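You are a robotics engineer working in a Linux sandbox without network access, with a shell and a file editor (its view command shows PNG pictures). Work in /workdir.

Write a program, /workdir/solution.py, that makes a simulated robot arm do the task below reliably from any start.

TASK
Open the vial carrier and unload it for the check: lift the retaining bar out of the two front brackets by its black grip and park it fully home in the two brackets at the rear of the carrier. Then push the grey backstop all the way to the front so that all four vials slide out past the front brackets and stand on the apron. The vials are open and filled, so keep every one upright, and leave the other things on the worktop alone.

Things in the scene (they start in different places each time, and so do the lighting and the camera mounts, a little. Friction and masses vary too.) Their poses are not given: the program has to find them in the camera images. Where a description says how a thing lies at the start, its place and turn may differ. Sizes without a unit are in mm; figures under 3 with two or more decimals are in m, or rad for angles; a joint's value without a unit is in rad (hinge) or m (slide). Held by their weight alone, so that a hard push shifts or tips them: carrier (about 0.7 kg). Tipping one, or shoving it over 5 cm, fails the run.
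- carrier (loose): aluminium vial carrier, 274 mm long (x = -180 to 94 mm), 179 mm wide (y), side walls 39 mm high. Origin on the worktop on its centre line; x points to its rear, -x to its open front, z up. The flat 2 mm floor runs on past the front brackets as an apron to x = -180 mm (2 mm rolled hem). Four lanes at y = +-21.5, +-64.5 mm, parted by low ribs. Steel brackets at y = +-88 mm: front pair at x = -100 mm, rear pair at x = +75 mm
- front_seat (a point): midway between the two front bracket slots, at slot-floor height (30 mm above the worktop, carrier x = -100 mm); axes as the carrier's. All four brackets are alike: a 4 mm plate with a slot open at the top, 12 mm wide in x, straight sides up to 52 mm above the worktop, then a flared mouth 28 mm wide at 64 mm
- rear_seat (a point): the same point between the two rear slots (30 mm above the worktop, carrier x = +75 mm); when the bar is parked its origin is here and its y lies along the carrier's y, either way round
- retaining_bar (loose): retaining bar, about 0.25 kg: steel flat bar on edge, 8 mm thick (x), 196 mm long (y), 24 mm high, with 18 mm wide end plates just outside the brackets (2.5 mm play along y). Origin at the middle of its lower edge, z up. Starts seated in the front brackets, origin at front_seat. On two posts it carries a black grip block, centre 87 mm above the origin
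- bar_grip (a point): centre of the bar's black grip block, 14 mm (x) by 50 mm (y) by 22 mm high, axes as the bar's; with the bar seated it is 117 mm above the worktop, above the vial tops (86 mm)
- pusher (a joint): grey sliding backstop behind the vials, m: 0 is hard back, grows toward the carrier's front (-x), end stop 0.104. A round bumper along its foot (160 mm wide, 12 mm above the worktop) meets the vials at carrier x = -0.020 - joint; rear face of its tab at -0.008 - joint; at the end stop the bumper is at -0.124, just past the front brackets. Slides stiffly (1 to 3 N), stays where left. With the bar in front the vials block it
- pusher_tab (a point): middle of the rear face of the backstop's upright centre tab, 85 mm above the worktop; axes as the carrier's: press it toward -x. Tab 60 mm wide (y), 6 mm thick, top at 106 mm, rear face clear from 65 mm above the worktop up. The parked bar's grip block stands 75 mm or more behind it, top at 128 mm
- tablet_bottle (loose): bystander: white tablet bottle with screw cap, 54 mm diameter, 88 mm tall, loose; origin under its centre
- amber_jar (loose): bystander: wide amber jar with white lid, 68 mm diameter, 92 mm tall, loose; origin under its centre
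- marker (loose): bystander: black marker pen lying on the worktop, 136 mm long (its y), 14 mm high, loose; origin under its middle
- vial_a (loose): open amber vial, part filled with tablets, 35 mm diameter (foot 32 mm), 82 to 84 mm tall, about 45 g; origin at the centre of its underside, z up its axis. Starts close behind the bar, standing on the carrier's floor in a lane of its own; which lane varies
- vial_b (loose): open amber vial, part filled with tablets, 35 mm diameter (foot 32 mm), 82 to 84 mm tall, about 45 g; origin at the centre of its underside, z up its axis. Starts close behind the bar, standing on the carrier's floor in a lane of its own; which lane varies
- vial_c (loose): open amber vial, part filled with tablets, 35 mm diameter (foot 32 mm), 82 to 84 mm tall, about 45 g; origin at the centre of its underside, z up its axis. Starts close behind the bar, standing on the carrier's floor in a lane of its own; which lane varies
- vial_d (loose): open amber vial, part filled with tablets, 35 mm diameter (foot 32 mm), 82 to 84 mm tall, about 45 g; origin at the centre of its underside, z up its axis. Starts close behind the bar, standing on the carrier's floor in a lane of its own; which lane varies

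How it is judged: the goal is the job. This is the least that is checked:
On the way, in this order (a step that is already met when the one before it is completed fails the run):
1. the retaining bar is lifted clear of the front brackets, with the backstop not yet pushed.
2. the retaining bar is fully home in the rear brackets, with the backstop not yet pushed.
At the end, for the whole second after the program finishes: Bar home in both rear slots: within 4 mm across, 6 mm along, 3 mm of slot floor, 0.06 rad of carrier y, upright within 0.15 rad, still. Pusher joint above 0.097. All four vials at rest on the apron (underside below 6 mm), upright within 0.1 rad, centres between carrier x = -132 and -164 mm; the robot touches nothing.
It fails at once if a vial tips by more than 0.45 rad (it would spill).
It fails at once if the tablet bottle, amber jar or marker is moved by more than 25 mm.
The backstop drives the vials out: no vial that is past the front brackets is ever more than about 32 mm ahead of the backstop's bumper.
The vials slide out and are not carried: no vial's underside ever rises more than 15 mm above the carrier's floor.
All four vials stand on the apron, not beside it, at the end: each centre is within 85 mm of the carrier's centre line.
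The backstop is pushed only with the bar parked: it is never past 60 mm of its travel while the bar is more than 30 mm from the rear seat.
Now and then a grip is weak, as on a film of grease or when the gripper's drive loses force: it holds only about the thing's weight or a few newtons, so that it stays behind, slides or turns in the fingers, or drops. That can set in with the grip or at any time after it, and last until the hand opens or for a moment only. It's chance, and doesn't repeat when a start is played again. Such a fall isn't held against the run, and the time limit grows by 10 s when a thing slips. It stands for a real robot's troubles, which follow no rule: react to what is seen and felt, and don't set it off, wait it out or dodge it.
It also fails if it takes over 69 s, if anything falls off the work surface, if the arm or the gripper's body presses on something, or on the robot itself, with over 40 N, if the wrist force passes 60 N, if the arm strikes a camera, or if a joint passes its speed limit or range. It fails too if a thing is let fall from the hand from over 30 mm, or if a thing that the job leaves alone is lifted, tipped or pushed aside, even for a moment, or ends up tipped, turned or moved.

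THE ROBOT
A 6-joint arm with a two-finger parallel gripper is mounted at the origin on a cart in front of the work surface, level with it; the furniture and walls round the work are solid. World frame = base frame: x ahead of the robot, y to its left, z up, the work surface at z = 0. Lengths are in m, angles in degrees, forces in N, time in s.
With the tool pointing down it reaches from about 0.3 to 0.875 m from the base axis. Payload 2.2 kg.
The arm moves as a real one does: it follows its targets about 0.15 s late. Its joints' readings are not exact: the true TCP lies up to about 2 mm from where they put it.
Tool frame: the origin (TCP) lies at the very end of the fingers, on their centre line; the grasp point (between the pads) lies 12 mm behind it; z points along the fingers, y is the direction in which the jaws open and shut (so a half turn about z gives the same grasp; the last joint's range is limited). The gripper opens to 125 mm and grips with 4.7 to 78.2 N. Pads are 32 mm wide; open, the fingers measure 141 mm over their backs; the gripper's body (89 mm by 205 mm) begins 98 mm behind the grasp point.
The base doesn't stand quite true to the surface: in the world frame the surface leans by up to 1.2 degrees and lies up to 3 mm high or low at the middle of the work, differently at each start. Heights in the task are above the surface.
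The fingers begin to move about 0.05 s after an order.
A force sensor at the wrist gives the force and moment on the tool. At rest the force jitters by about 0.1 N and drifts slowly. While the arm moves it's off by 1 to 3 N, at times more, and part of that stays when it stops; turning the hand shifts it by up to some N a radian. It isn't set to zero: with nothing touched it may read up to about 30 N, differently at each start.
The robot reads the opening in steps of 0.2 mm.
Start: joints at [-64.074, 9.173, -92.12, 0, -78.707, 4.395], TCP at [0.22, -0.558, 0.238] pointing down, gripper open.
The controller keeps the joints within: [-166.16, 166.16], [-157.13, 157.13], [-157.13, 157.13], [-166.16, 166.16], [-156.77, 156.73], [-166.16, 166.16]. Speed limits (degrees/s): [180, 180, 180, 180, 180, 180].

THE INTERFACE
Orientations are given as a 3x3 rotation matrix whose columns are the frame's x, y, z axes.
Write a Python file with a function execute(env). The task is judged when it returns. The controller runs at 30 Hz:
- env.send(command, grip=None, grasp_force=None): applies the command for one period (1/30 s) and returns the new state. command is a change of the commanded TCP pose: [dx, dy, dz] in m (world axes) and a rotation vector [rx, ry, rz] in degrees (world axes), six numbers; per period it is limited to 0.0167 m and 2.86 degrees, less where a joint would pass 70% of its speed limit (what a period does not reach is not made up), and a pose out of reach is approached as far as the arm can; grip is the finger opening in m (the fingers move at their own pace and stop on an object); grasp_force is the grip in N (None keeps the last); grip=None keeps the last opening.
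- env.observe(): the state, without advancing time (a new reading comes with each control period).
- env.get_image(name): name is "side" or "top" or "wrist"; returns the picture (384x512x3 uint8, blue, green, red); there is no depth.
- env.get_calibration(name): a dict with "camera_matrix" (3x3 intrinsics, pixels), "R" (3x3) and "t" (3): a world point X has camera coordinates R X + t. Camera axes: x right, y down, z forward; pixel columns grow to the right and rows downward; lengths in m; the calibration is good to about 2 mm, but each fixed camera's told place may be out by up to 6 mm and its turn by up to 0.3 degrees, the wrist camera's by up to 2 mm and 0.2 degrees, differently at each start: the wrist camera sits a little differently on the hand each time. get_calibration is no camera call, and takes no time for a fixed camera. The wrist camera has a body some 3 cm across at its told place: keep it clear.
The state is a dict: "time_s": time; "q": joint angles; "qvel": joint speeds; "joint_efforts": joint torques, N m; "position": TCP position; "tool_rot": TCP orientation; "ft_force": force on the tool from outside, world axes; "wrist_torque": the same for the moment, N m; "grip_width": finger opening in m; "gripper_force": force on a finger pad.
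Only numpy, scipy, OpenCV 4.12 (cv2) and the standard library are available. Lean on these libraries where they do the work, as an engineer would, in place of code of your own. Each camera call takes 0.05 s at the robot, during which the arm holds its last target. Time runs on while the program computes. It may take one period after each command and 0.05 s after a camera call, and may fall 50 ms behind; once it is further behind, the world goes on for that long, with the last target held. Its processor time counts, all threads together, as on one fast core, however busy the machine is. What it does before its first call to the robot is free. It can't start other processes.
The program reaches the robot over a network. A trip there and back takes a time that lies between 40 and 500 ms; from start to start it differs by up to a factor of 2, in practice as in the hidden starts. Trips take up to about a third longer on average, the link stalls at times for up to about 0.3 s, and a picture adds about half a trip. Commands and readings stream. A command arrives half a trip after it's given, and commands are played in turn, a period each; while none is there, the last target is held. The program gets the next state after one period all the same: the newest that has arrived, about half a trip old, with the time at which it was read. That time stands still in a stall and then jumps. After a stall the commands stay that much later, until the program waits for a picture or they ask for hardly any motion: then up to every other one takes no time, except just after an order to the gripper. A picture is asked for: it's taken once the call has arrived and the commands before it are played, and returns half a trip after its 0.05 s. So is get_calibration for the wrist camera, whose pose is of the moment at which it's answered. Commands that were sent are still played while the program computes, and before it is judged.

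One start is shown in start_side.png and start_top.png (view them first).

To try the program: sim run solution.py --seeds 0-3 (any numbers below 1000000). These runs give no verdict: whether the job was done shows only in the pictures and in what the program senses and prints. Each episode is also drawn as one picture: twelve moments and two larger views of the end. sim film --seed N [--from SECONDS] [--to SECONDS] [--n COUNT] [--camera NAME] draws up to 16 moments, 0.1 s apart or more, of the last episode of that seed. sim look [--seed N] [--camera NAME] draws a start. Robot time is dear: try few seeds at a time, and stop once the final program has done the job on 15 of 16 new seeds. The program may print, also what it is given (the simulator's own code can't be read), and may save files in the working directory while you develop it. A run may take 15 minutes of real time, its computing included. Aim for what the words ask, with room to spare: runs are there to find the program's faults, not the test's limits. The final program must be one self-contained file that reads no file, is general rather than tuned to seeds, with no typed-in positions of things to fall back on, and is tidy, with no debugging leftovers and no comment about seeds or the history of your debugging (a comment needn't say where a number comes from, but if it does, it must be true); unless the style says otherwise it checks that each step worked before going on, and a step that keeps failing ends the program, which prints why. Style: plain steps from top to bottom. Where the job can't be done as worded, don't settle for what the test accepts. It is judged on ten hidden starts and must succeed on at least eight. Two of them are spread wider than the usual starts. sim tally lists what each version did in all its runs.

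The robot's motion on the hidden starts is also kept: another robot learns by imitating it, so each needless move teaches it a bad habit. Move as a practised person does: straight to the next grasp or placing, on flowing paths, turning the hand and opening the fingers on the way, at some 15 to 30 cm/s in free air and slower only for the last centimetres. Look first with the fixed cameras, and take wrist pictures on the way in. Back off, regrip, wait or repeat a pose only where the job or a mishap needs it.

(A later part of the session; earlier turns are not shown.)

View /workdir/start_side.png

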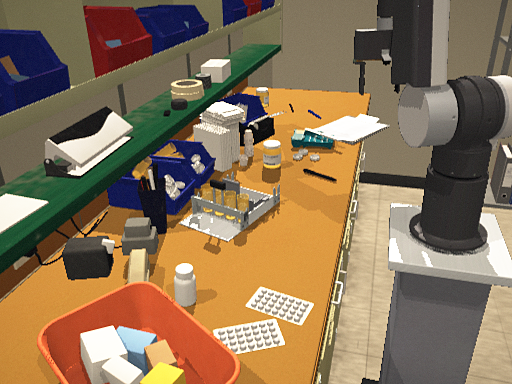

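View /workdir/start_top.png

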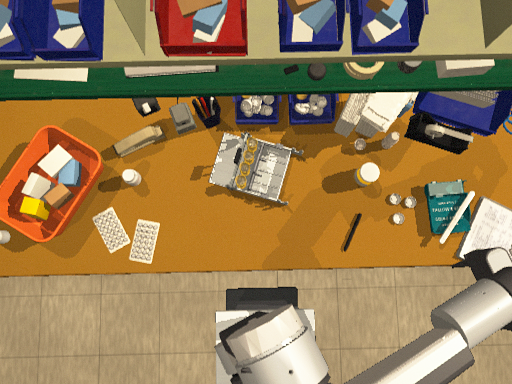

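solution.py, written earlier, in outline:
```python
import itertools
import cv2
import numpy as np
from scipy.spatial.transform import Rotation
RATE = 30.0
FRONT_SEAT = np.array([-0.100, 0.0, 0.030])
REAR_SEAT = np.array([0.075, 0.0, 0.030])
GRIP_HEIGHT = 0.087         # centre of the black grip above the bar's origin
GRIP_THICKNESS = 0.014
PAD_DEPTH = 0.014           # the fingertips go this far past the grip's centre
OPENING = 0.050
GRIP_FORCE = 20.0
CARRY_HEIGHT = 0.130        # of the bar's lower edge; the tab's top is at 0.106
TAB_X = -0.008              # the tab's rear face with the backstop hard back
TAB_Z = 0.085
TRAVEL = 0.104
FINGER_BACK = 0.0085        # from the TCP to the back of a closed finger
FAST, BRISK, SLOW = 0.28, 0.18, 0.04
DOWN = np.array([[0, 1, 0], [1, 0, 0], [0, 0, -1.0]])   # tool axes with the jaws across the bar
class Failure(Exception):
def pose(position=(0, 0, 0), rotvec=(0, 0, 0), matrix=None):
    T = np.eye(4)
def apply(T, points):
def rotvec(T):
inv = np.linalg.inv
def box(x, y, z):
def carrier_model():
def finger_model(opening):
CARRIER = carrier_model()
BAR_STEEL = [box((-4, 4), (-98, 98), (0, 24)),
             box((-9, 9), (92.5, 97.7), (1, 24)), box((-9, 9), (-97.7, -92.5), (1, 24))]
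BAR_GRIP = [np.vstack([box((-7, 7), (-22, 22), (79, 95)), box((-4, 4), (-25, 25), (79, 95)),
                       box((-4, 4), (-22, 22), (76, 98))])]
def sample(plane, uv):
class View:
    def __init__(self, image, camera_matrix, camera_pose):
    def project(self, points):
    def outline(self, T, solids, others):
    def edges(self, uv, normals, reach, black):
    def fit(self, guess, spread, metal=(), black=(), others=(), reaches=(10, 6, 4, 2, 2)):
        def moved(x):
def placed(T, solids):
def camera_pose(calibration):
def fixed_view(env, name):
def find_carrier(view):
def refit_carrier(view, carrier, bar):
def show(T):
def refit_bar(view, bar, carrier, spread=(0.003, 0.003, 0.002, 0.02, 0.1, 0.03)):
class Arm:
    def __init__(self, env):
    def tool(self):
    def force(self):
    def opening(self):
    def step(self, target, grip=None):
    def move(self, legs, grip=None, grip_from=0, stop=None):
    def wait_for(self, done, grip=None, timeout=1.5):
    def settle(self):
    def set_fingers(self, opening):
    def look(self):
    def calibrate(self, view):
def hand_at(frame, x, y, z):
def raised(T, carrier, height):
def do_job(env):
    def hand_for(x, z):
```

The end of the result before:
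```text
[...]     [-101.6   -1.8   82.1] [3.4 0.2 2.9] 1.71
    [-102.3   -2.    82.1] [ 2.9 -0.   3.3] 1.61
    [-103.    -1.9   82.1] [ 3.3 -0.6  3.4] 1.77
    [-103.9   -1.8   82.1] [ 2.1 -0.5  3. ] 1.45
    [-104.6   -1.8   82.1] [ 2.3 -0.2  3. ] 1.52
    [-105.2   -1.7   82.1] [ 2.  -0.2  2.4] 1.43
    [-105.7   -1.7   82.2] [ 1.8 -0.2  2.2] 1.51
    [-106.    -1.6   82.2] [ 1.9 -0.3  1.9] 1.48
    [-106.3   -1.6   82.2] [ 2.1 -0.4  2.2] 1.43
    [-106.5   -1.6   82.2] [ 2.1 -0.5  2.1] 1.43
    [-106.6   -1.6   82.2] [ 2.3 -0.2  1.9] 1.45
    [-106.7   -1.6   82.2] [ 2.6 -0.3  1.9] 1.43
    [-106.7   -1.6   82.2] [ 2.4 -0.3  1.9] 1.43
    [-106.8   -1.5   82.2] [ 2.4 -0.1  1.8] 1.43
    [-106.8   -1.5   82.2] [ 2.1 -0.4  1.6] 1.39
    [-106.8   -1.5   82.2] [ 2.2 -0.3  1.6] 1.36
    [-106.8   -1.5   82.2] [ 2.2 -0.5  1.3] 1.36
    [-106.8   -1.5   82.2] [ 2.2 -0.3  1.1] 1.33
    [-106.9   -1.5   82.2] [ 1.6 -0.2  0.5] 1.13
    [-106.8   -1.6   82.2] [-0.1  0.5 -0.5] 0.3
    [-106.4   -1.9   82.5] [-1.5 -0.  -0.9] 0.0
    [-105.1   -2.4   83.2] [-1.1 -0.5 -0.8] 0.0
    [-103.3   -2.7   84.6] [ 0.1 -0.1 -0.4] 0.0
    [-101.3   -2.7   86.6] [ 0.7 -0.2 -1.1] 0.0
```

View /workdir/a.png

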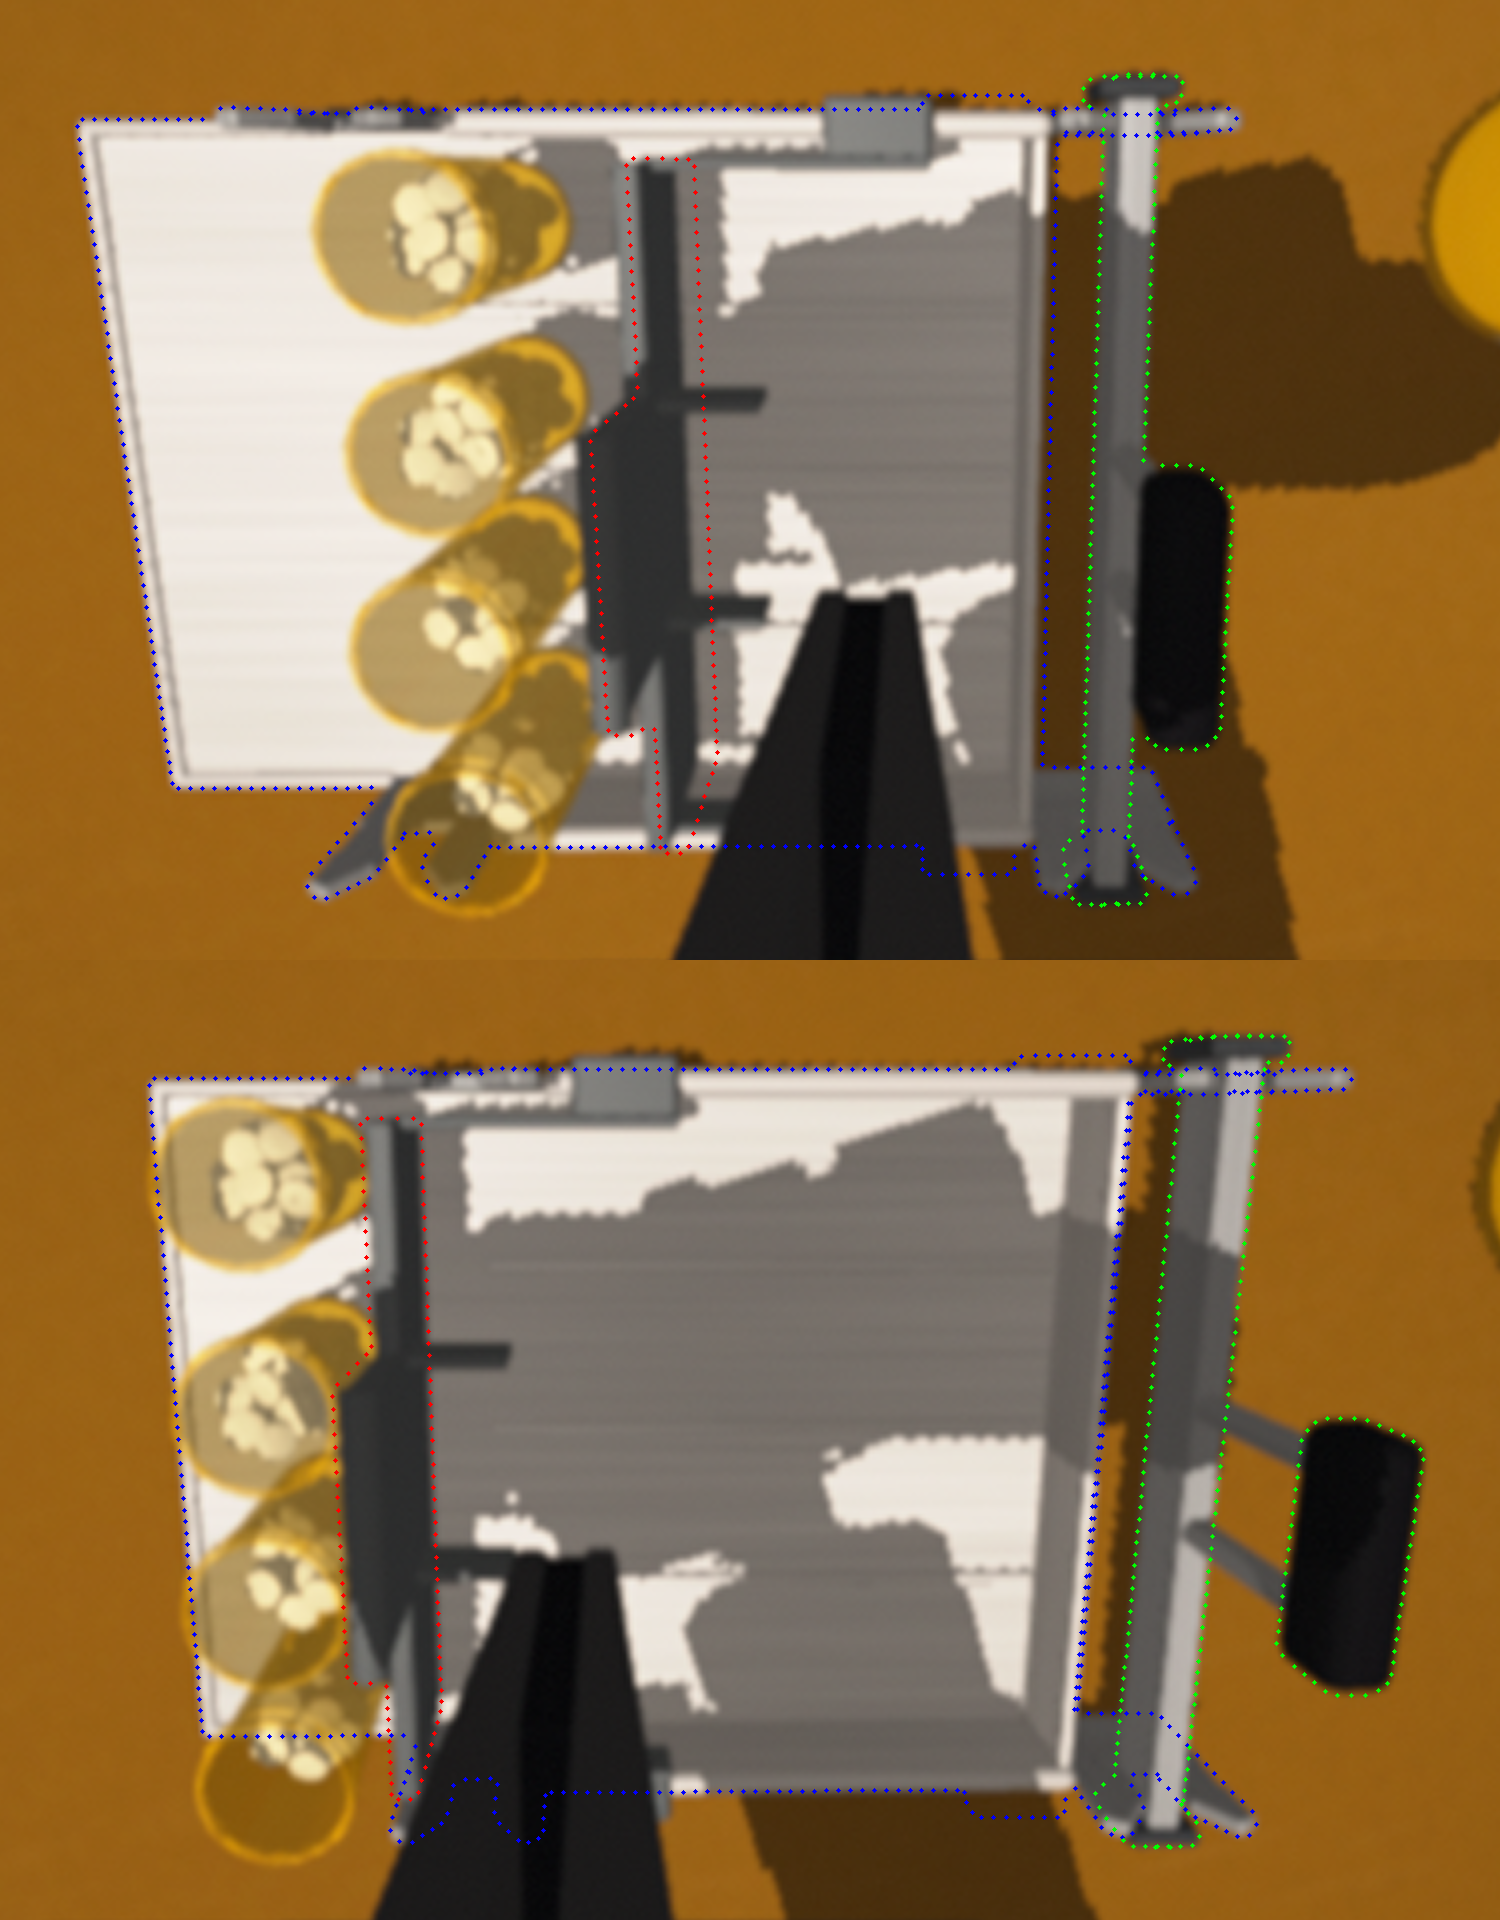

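```bash
cd /workdir; sim film --seed 1 --from 3.5 --to 8.5 --n 12 --camera wrist; cat > t4.py <<'E'
from solution import *
import pickle,glob
Ds=[pickle.load(open(f,'rb')) for f in sorted(glob.glob('d/r_*'))]
O=[]
def draw(v,items,k=3):
    o=cv2.resize(v.image,None,fx=k,fy=k,interpolation=cv2.INTER_CUBIC)
    for T,S,col in items:
        P,N=v.outline(T,S,())
        for p in v.project(apply(T,P)): cv2.circle(o,tuple(np.round((p+.5)*k-.5).astype(int)),1,col,-1)
    return o
for D in Ds:
    V=[View(*v) for v in D['views']];c=find_carrier(V[0]);c=refit_carrier(V[2],c,c@pose(FRONT_SEAT))
    O.append(np.hstack([draw(v,[(c,CARRIER,(255,0,0)),(c,[box((-14,-8),(-30,30),(60,106)),box((-14,-8),(-80,80),(6,60))],(0,0,255))])[200:900,x:x+950] for v,x in zip(V[2:4],(450,0))]))
cv2.imwrite('a.png',np.vstack(O))
E
python3 t4.py
```

View /workdir/a.png

```text
picture: /workdir/pics/part_2_1.png
  carrier [ 5.813e+02 -1.209e+02  4.000e+00 -2.000e-01  3.000e-01 -1.081e+02] 0.75
  carrier [ 5.267e+02 -8.450e+01  6.000e-01 -1.000e-01  2.000e-01 -1.047e+02] 0.77
  carrier [ 5.444e+02  1.620e+02  2.300e+00 -1.100e+00  2.000e-01 -6.530e+01] 0.8
```

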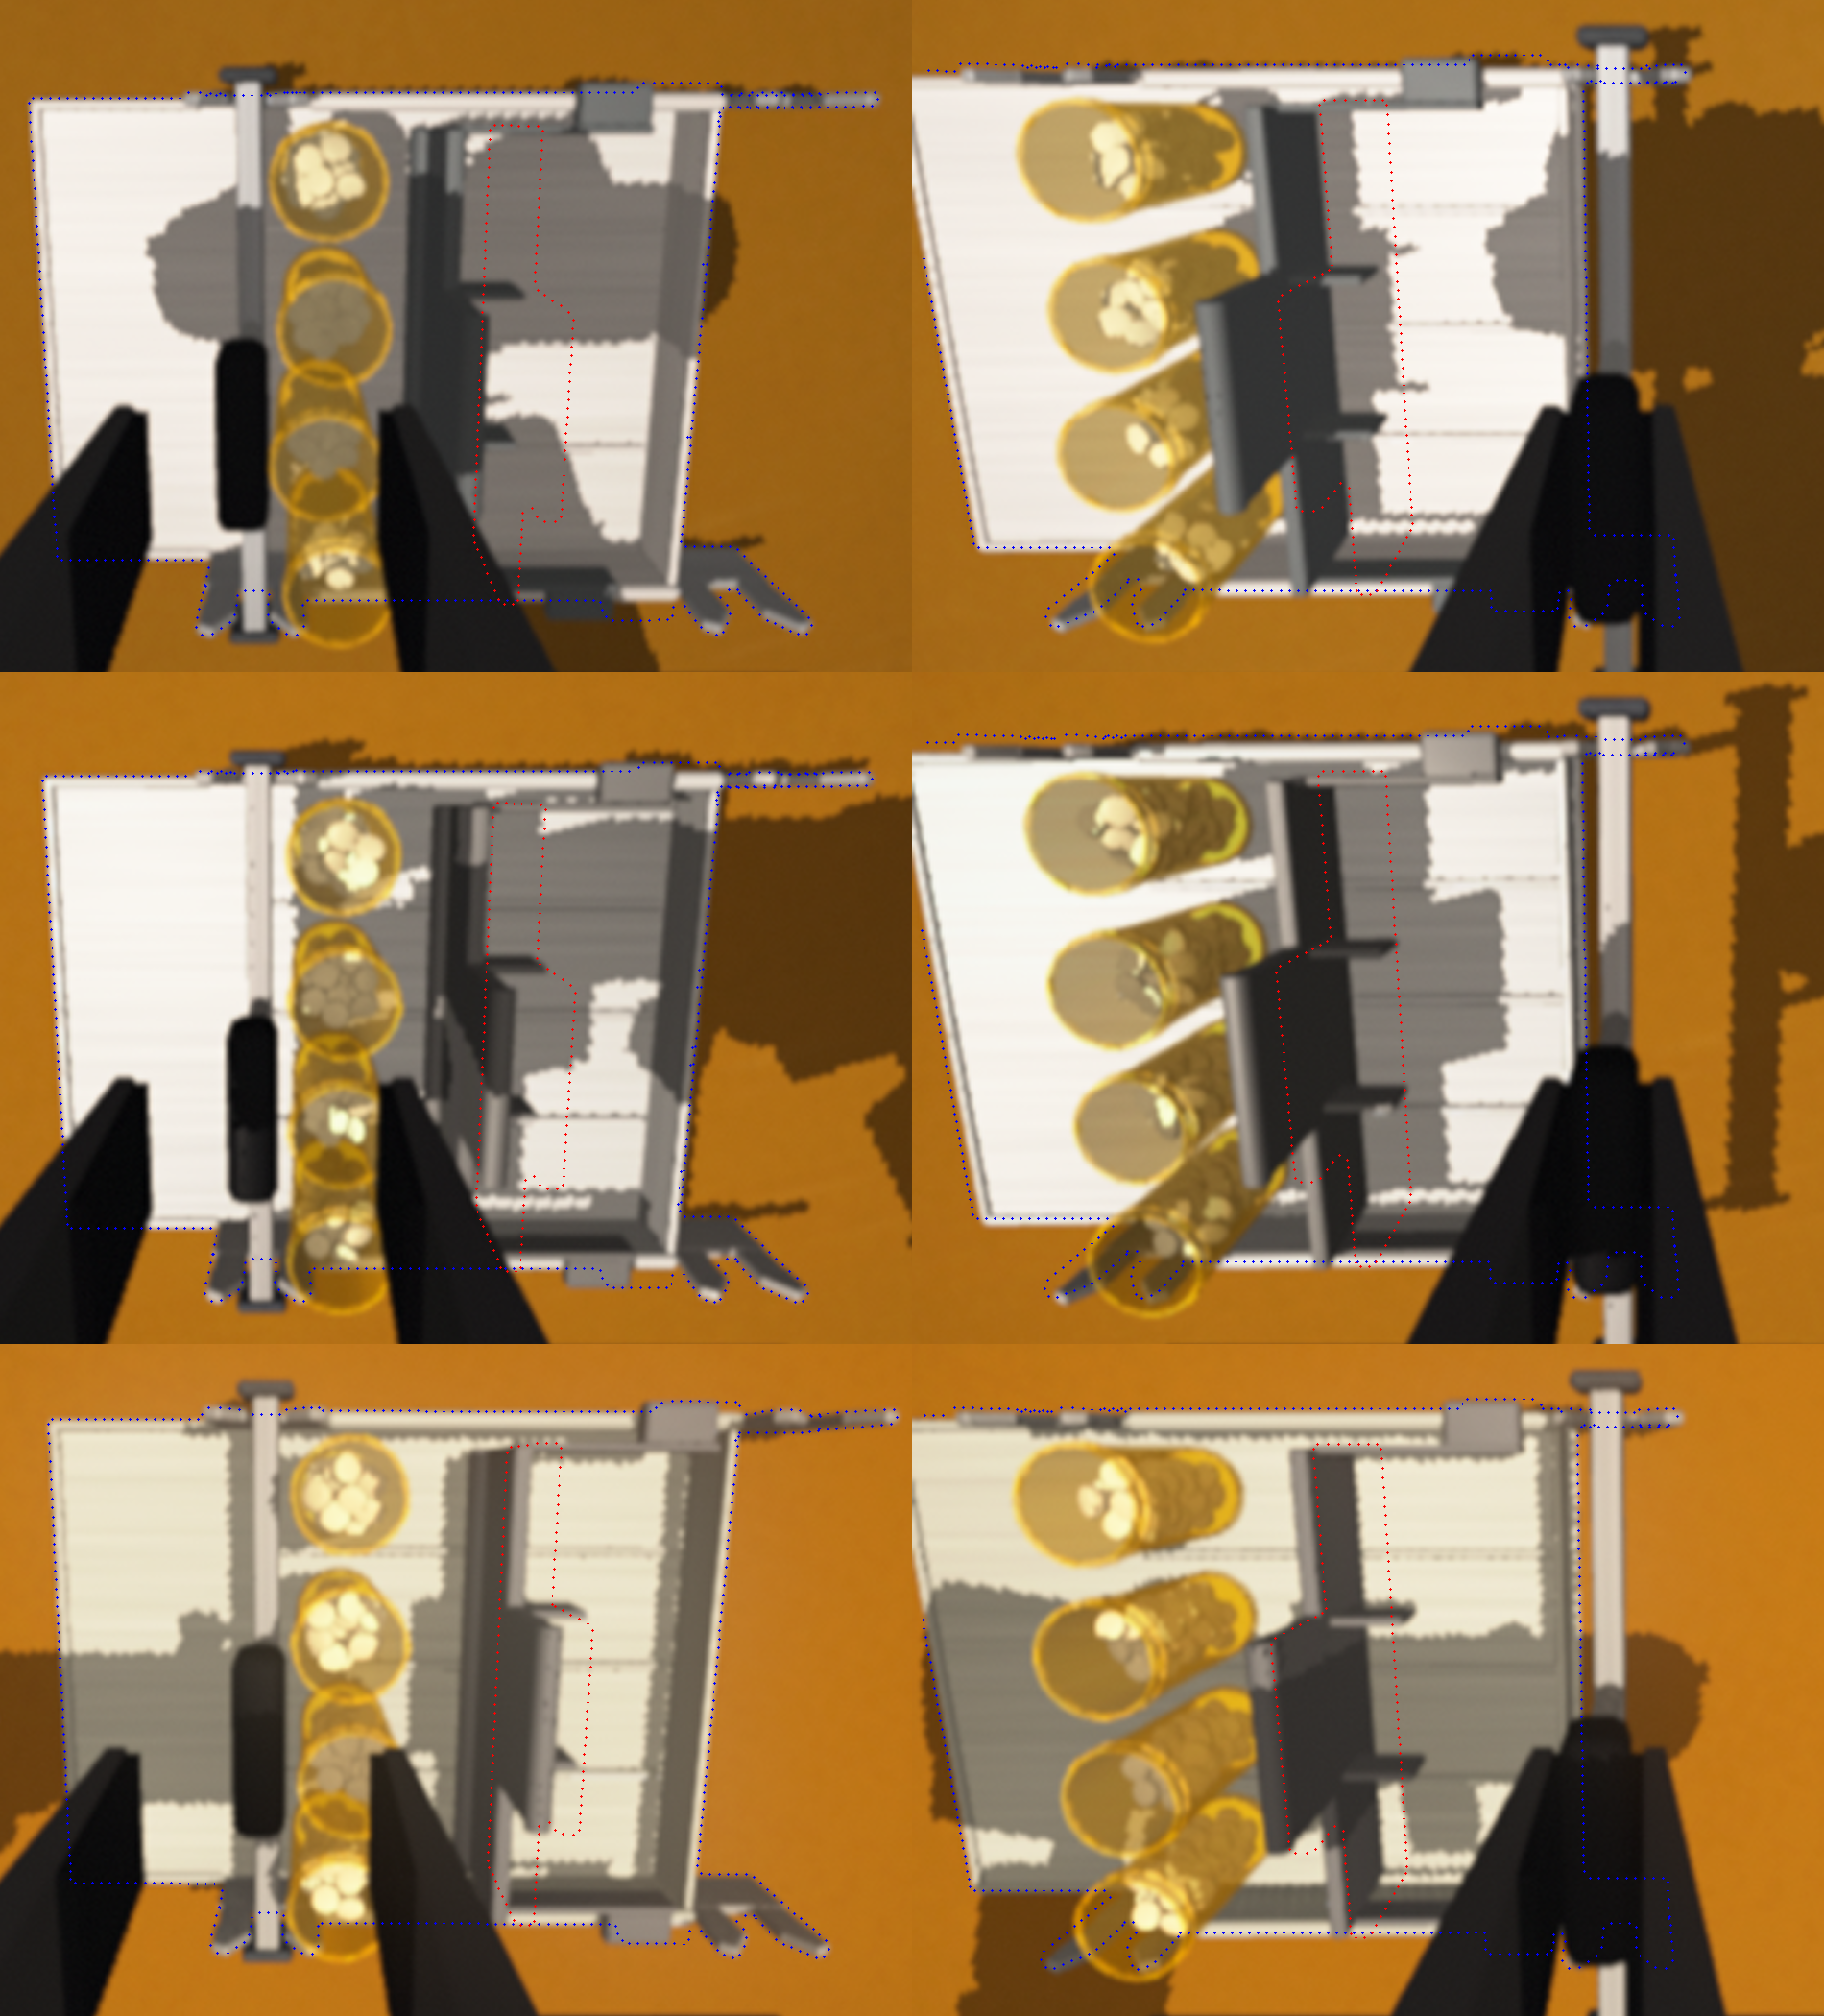

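```bash
cd /workdir; mkdir -p d/old; mv d/r_* d/old/; cat > drop.txt <<'E'

def do_job(env):
    arm = Arm(env)
    carrier = find_carrier(fixed_view(env, "top"))
    arm.move([(hand_at(carrier, -0.05, 0, 0.21), FAST), (hand_at(carrier, -0.095, 0, 0.16), BRISK)], OPENING)
    view = arm.calibrate(arm.look())
    carrier = refit_carrier(view, carrier, carrier @ pose(FRONT_SEAT))
    grasp = hand_at(carrier, FRONT_SEAT[0], 0, 0.117 - 0.018)
    arm.move([(raised(grasp, carrier, 0.025), BRISK), (grasp, 0.1)])
    arm.set_fingers(0.0)
    held = inv(grasp) @ carrier @ pose(FRONT_SEAT)
    hand_for=lambda x,z: carrier @ pose((x, 0, z)) @ inv(held)
    step=arm.step; n=[0]
    def s2(t,grip=None):
        p=(inv(carrier)@t@held)[:3,3]*1000
        if n[0] or (COND): n[0]+=1
        step(t,0.016 if 0<n[0]<8 else 0.0)
    arm.step=s2
    arm.move([(raised(grasp, carrier, 0.006), 0.02),(raised(grasp, carrier, 0.03), 0.1), (hand_for(-0.102, CARRY_HEIGHT), BRISK),
              (hand_for(0.06, CARRY_HEIGHT), FAST), (hand_for(0.075, 0.115), BRISK), (hand_for(0.075, 0.075), BRISK)], stop=lambda: arm.opening()<0.008)
    arm.step=step
    arm.move([(hand_at(carrier, -0.03, 0, 0.22), BRISK)],0.09)
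    arm.look(); fixed_view(env,'side')
E
i=0; for c in "p[2]>80" "p[2]>118" "p[0]>-80" "p[0]>-40" "p[0]>10" "p[0]>55" "p[0]>70 and p[2]<100"; do (cat solution.py; sed "s/COND/$c/" drop.txt; cat rec.txt) > dev.py; sim run dev.py --seeds $((10+i)) | grep -v drawn; i=$((i+1)); done
python3 -c "
import pickle,glob,cv2,numpy as np
Ds=[pickle.load(open(f,'rb')) for f in sorted(glob.glob('d/r_*'))]
I=[np.hstack([D['ims'][-2][1][40:320,60:460],cv2.resize(D['ims'][-1][1][140:270,140:320],(388,280))]) for D in Ds];I.append(I[0]*0)
cv2.imwrite('m.png',cv2.resize(np.vstack([np.hstack(I[k:k+2]) for k in range(0,8,2)]),None,fx=1.25,fy=1.25))"
```

View /workdir/m.png

```text
seed 10: ran (8.87 s, 0.25 s of it while the program computed)
  peaks (forces smoothed over 0.04 s; joint_speed as a share of its limit): {'wrist_N': 2.26, 'joint_speed': 0.19}
  printed:
      fingers [-0.7 -0.9 -1.   0.1  0.  -0. ] 0.6083916083916084
      carrier [ 547.    -0.3    2.7   -1.1    0.5 -102. ] 0.8
    d/r_21525853.pk
1 run
seed 11: ran (9.3 s, 0.17 s of it while the program computed)
  peaks (forces smoothed over 0.04 s; joint_speed as a share of its limit): {'wrist_N': 4.15, 'joint_speed': 0.21}
  printed:
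      fingers [-1.1  1.1 -0.8 -0.   0.   0. ] 0.5874125874125874
      carrier [ 500.7   65.6   -0.8   -0.7   -0.9 -107.6] 0.84
    d/r_21528387.pk
1 run
seed 12: ran (10.05 s, 0.17 s of it while the program computed)
  peaks (forces smoothed over 0.04 s; joint_speed as a share of its limit): {'wrist_N': 3.95, 'joint_speed': 0.21}
  printed:
      fingers [ 0.9  0.2 -1.5  0.   0.   0. ] 0.6223776223776224
      carrier [ 546.2  151.4    4.2   -0.2   -1.  -100.8] 0.84
    d/r_21531181.pk
1 run
seed 13: ran (10.27 s, 0.18 s of it while the program computed)
  peaks (forces smoothed over 0.04 s; joint_speed as a share of its limit): {'wrist_N': 4.27, 'joint_speed': 0.21}
  printed:
      fingers [ 0.1  1.5 -1.4 -0.   0.   0. ] 0.47183098591549294
      carrier [515.4  90.7   4.3  -1.    0.2 -97. ] 0.85
    d/r_21534406.pk
1 run
seed 14: ran (10.16 s, 0.21 s of it while the program computed)
  peaks (forces smoothed over 0.04 s; joint_speed as a share of its limit): {'wrist_N': 4.56, 'joint_speed': 0.19}
  printed:
      fingers [-0.7  0.7 -1.   0.1  0.  -0.1] 0.3706293706293706
      carrier [604.2  39.4   3.1  -0.7  -0.9 -69.6] 0.77
    d/r_21537721.pk
1 run
seed 15: ran (10.43 s, 0.2 s of it while the program computed)
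  peaks (forces smoothed over 0.04 s; joint_speed as a share of its limit): {'wrist_N': 3.99, 'joint_speed': 0.19}
  printed:
      fingers [ 0.7 -1.5 -1.2  0.1  0.  -0. ] 0.5734265734265734
      carrier [ 572.4   38.4    1.4   -0.2    0.6 -106.9] 0.8
    d/r_21540939.pk
1 run
seed 16: ran (10.18 s, 0.17 s of it while the program computed)
  peaks (forces smoothed over 0.04 s; joint_speed as a share of its limit): {'wrist_N': 3.98, 'joint_speed': 0.19}
  printed:
      fingers [-0.9  0.1 -1.1  0.   0.  -0. ] 0.5314685314685315
      carrier [518.7 -96.3   7.7  -1.1  -0.7 -93. ] 0.78
    d/r_21544360.pk
1 run
```

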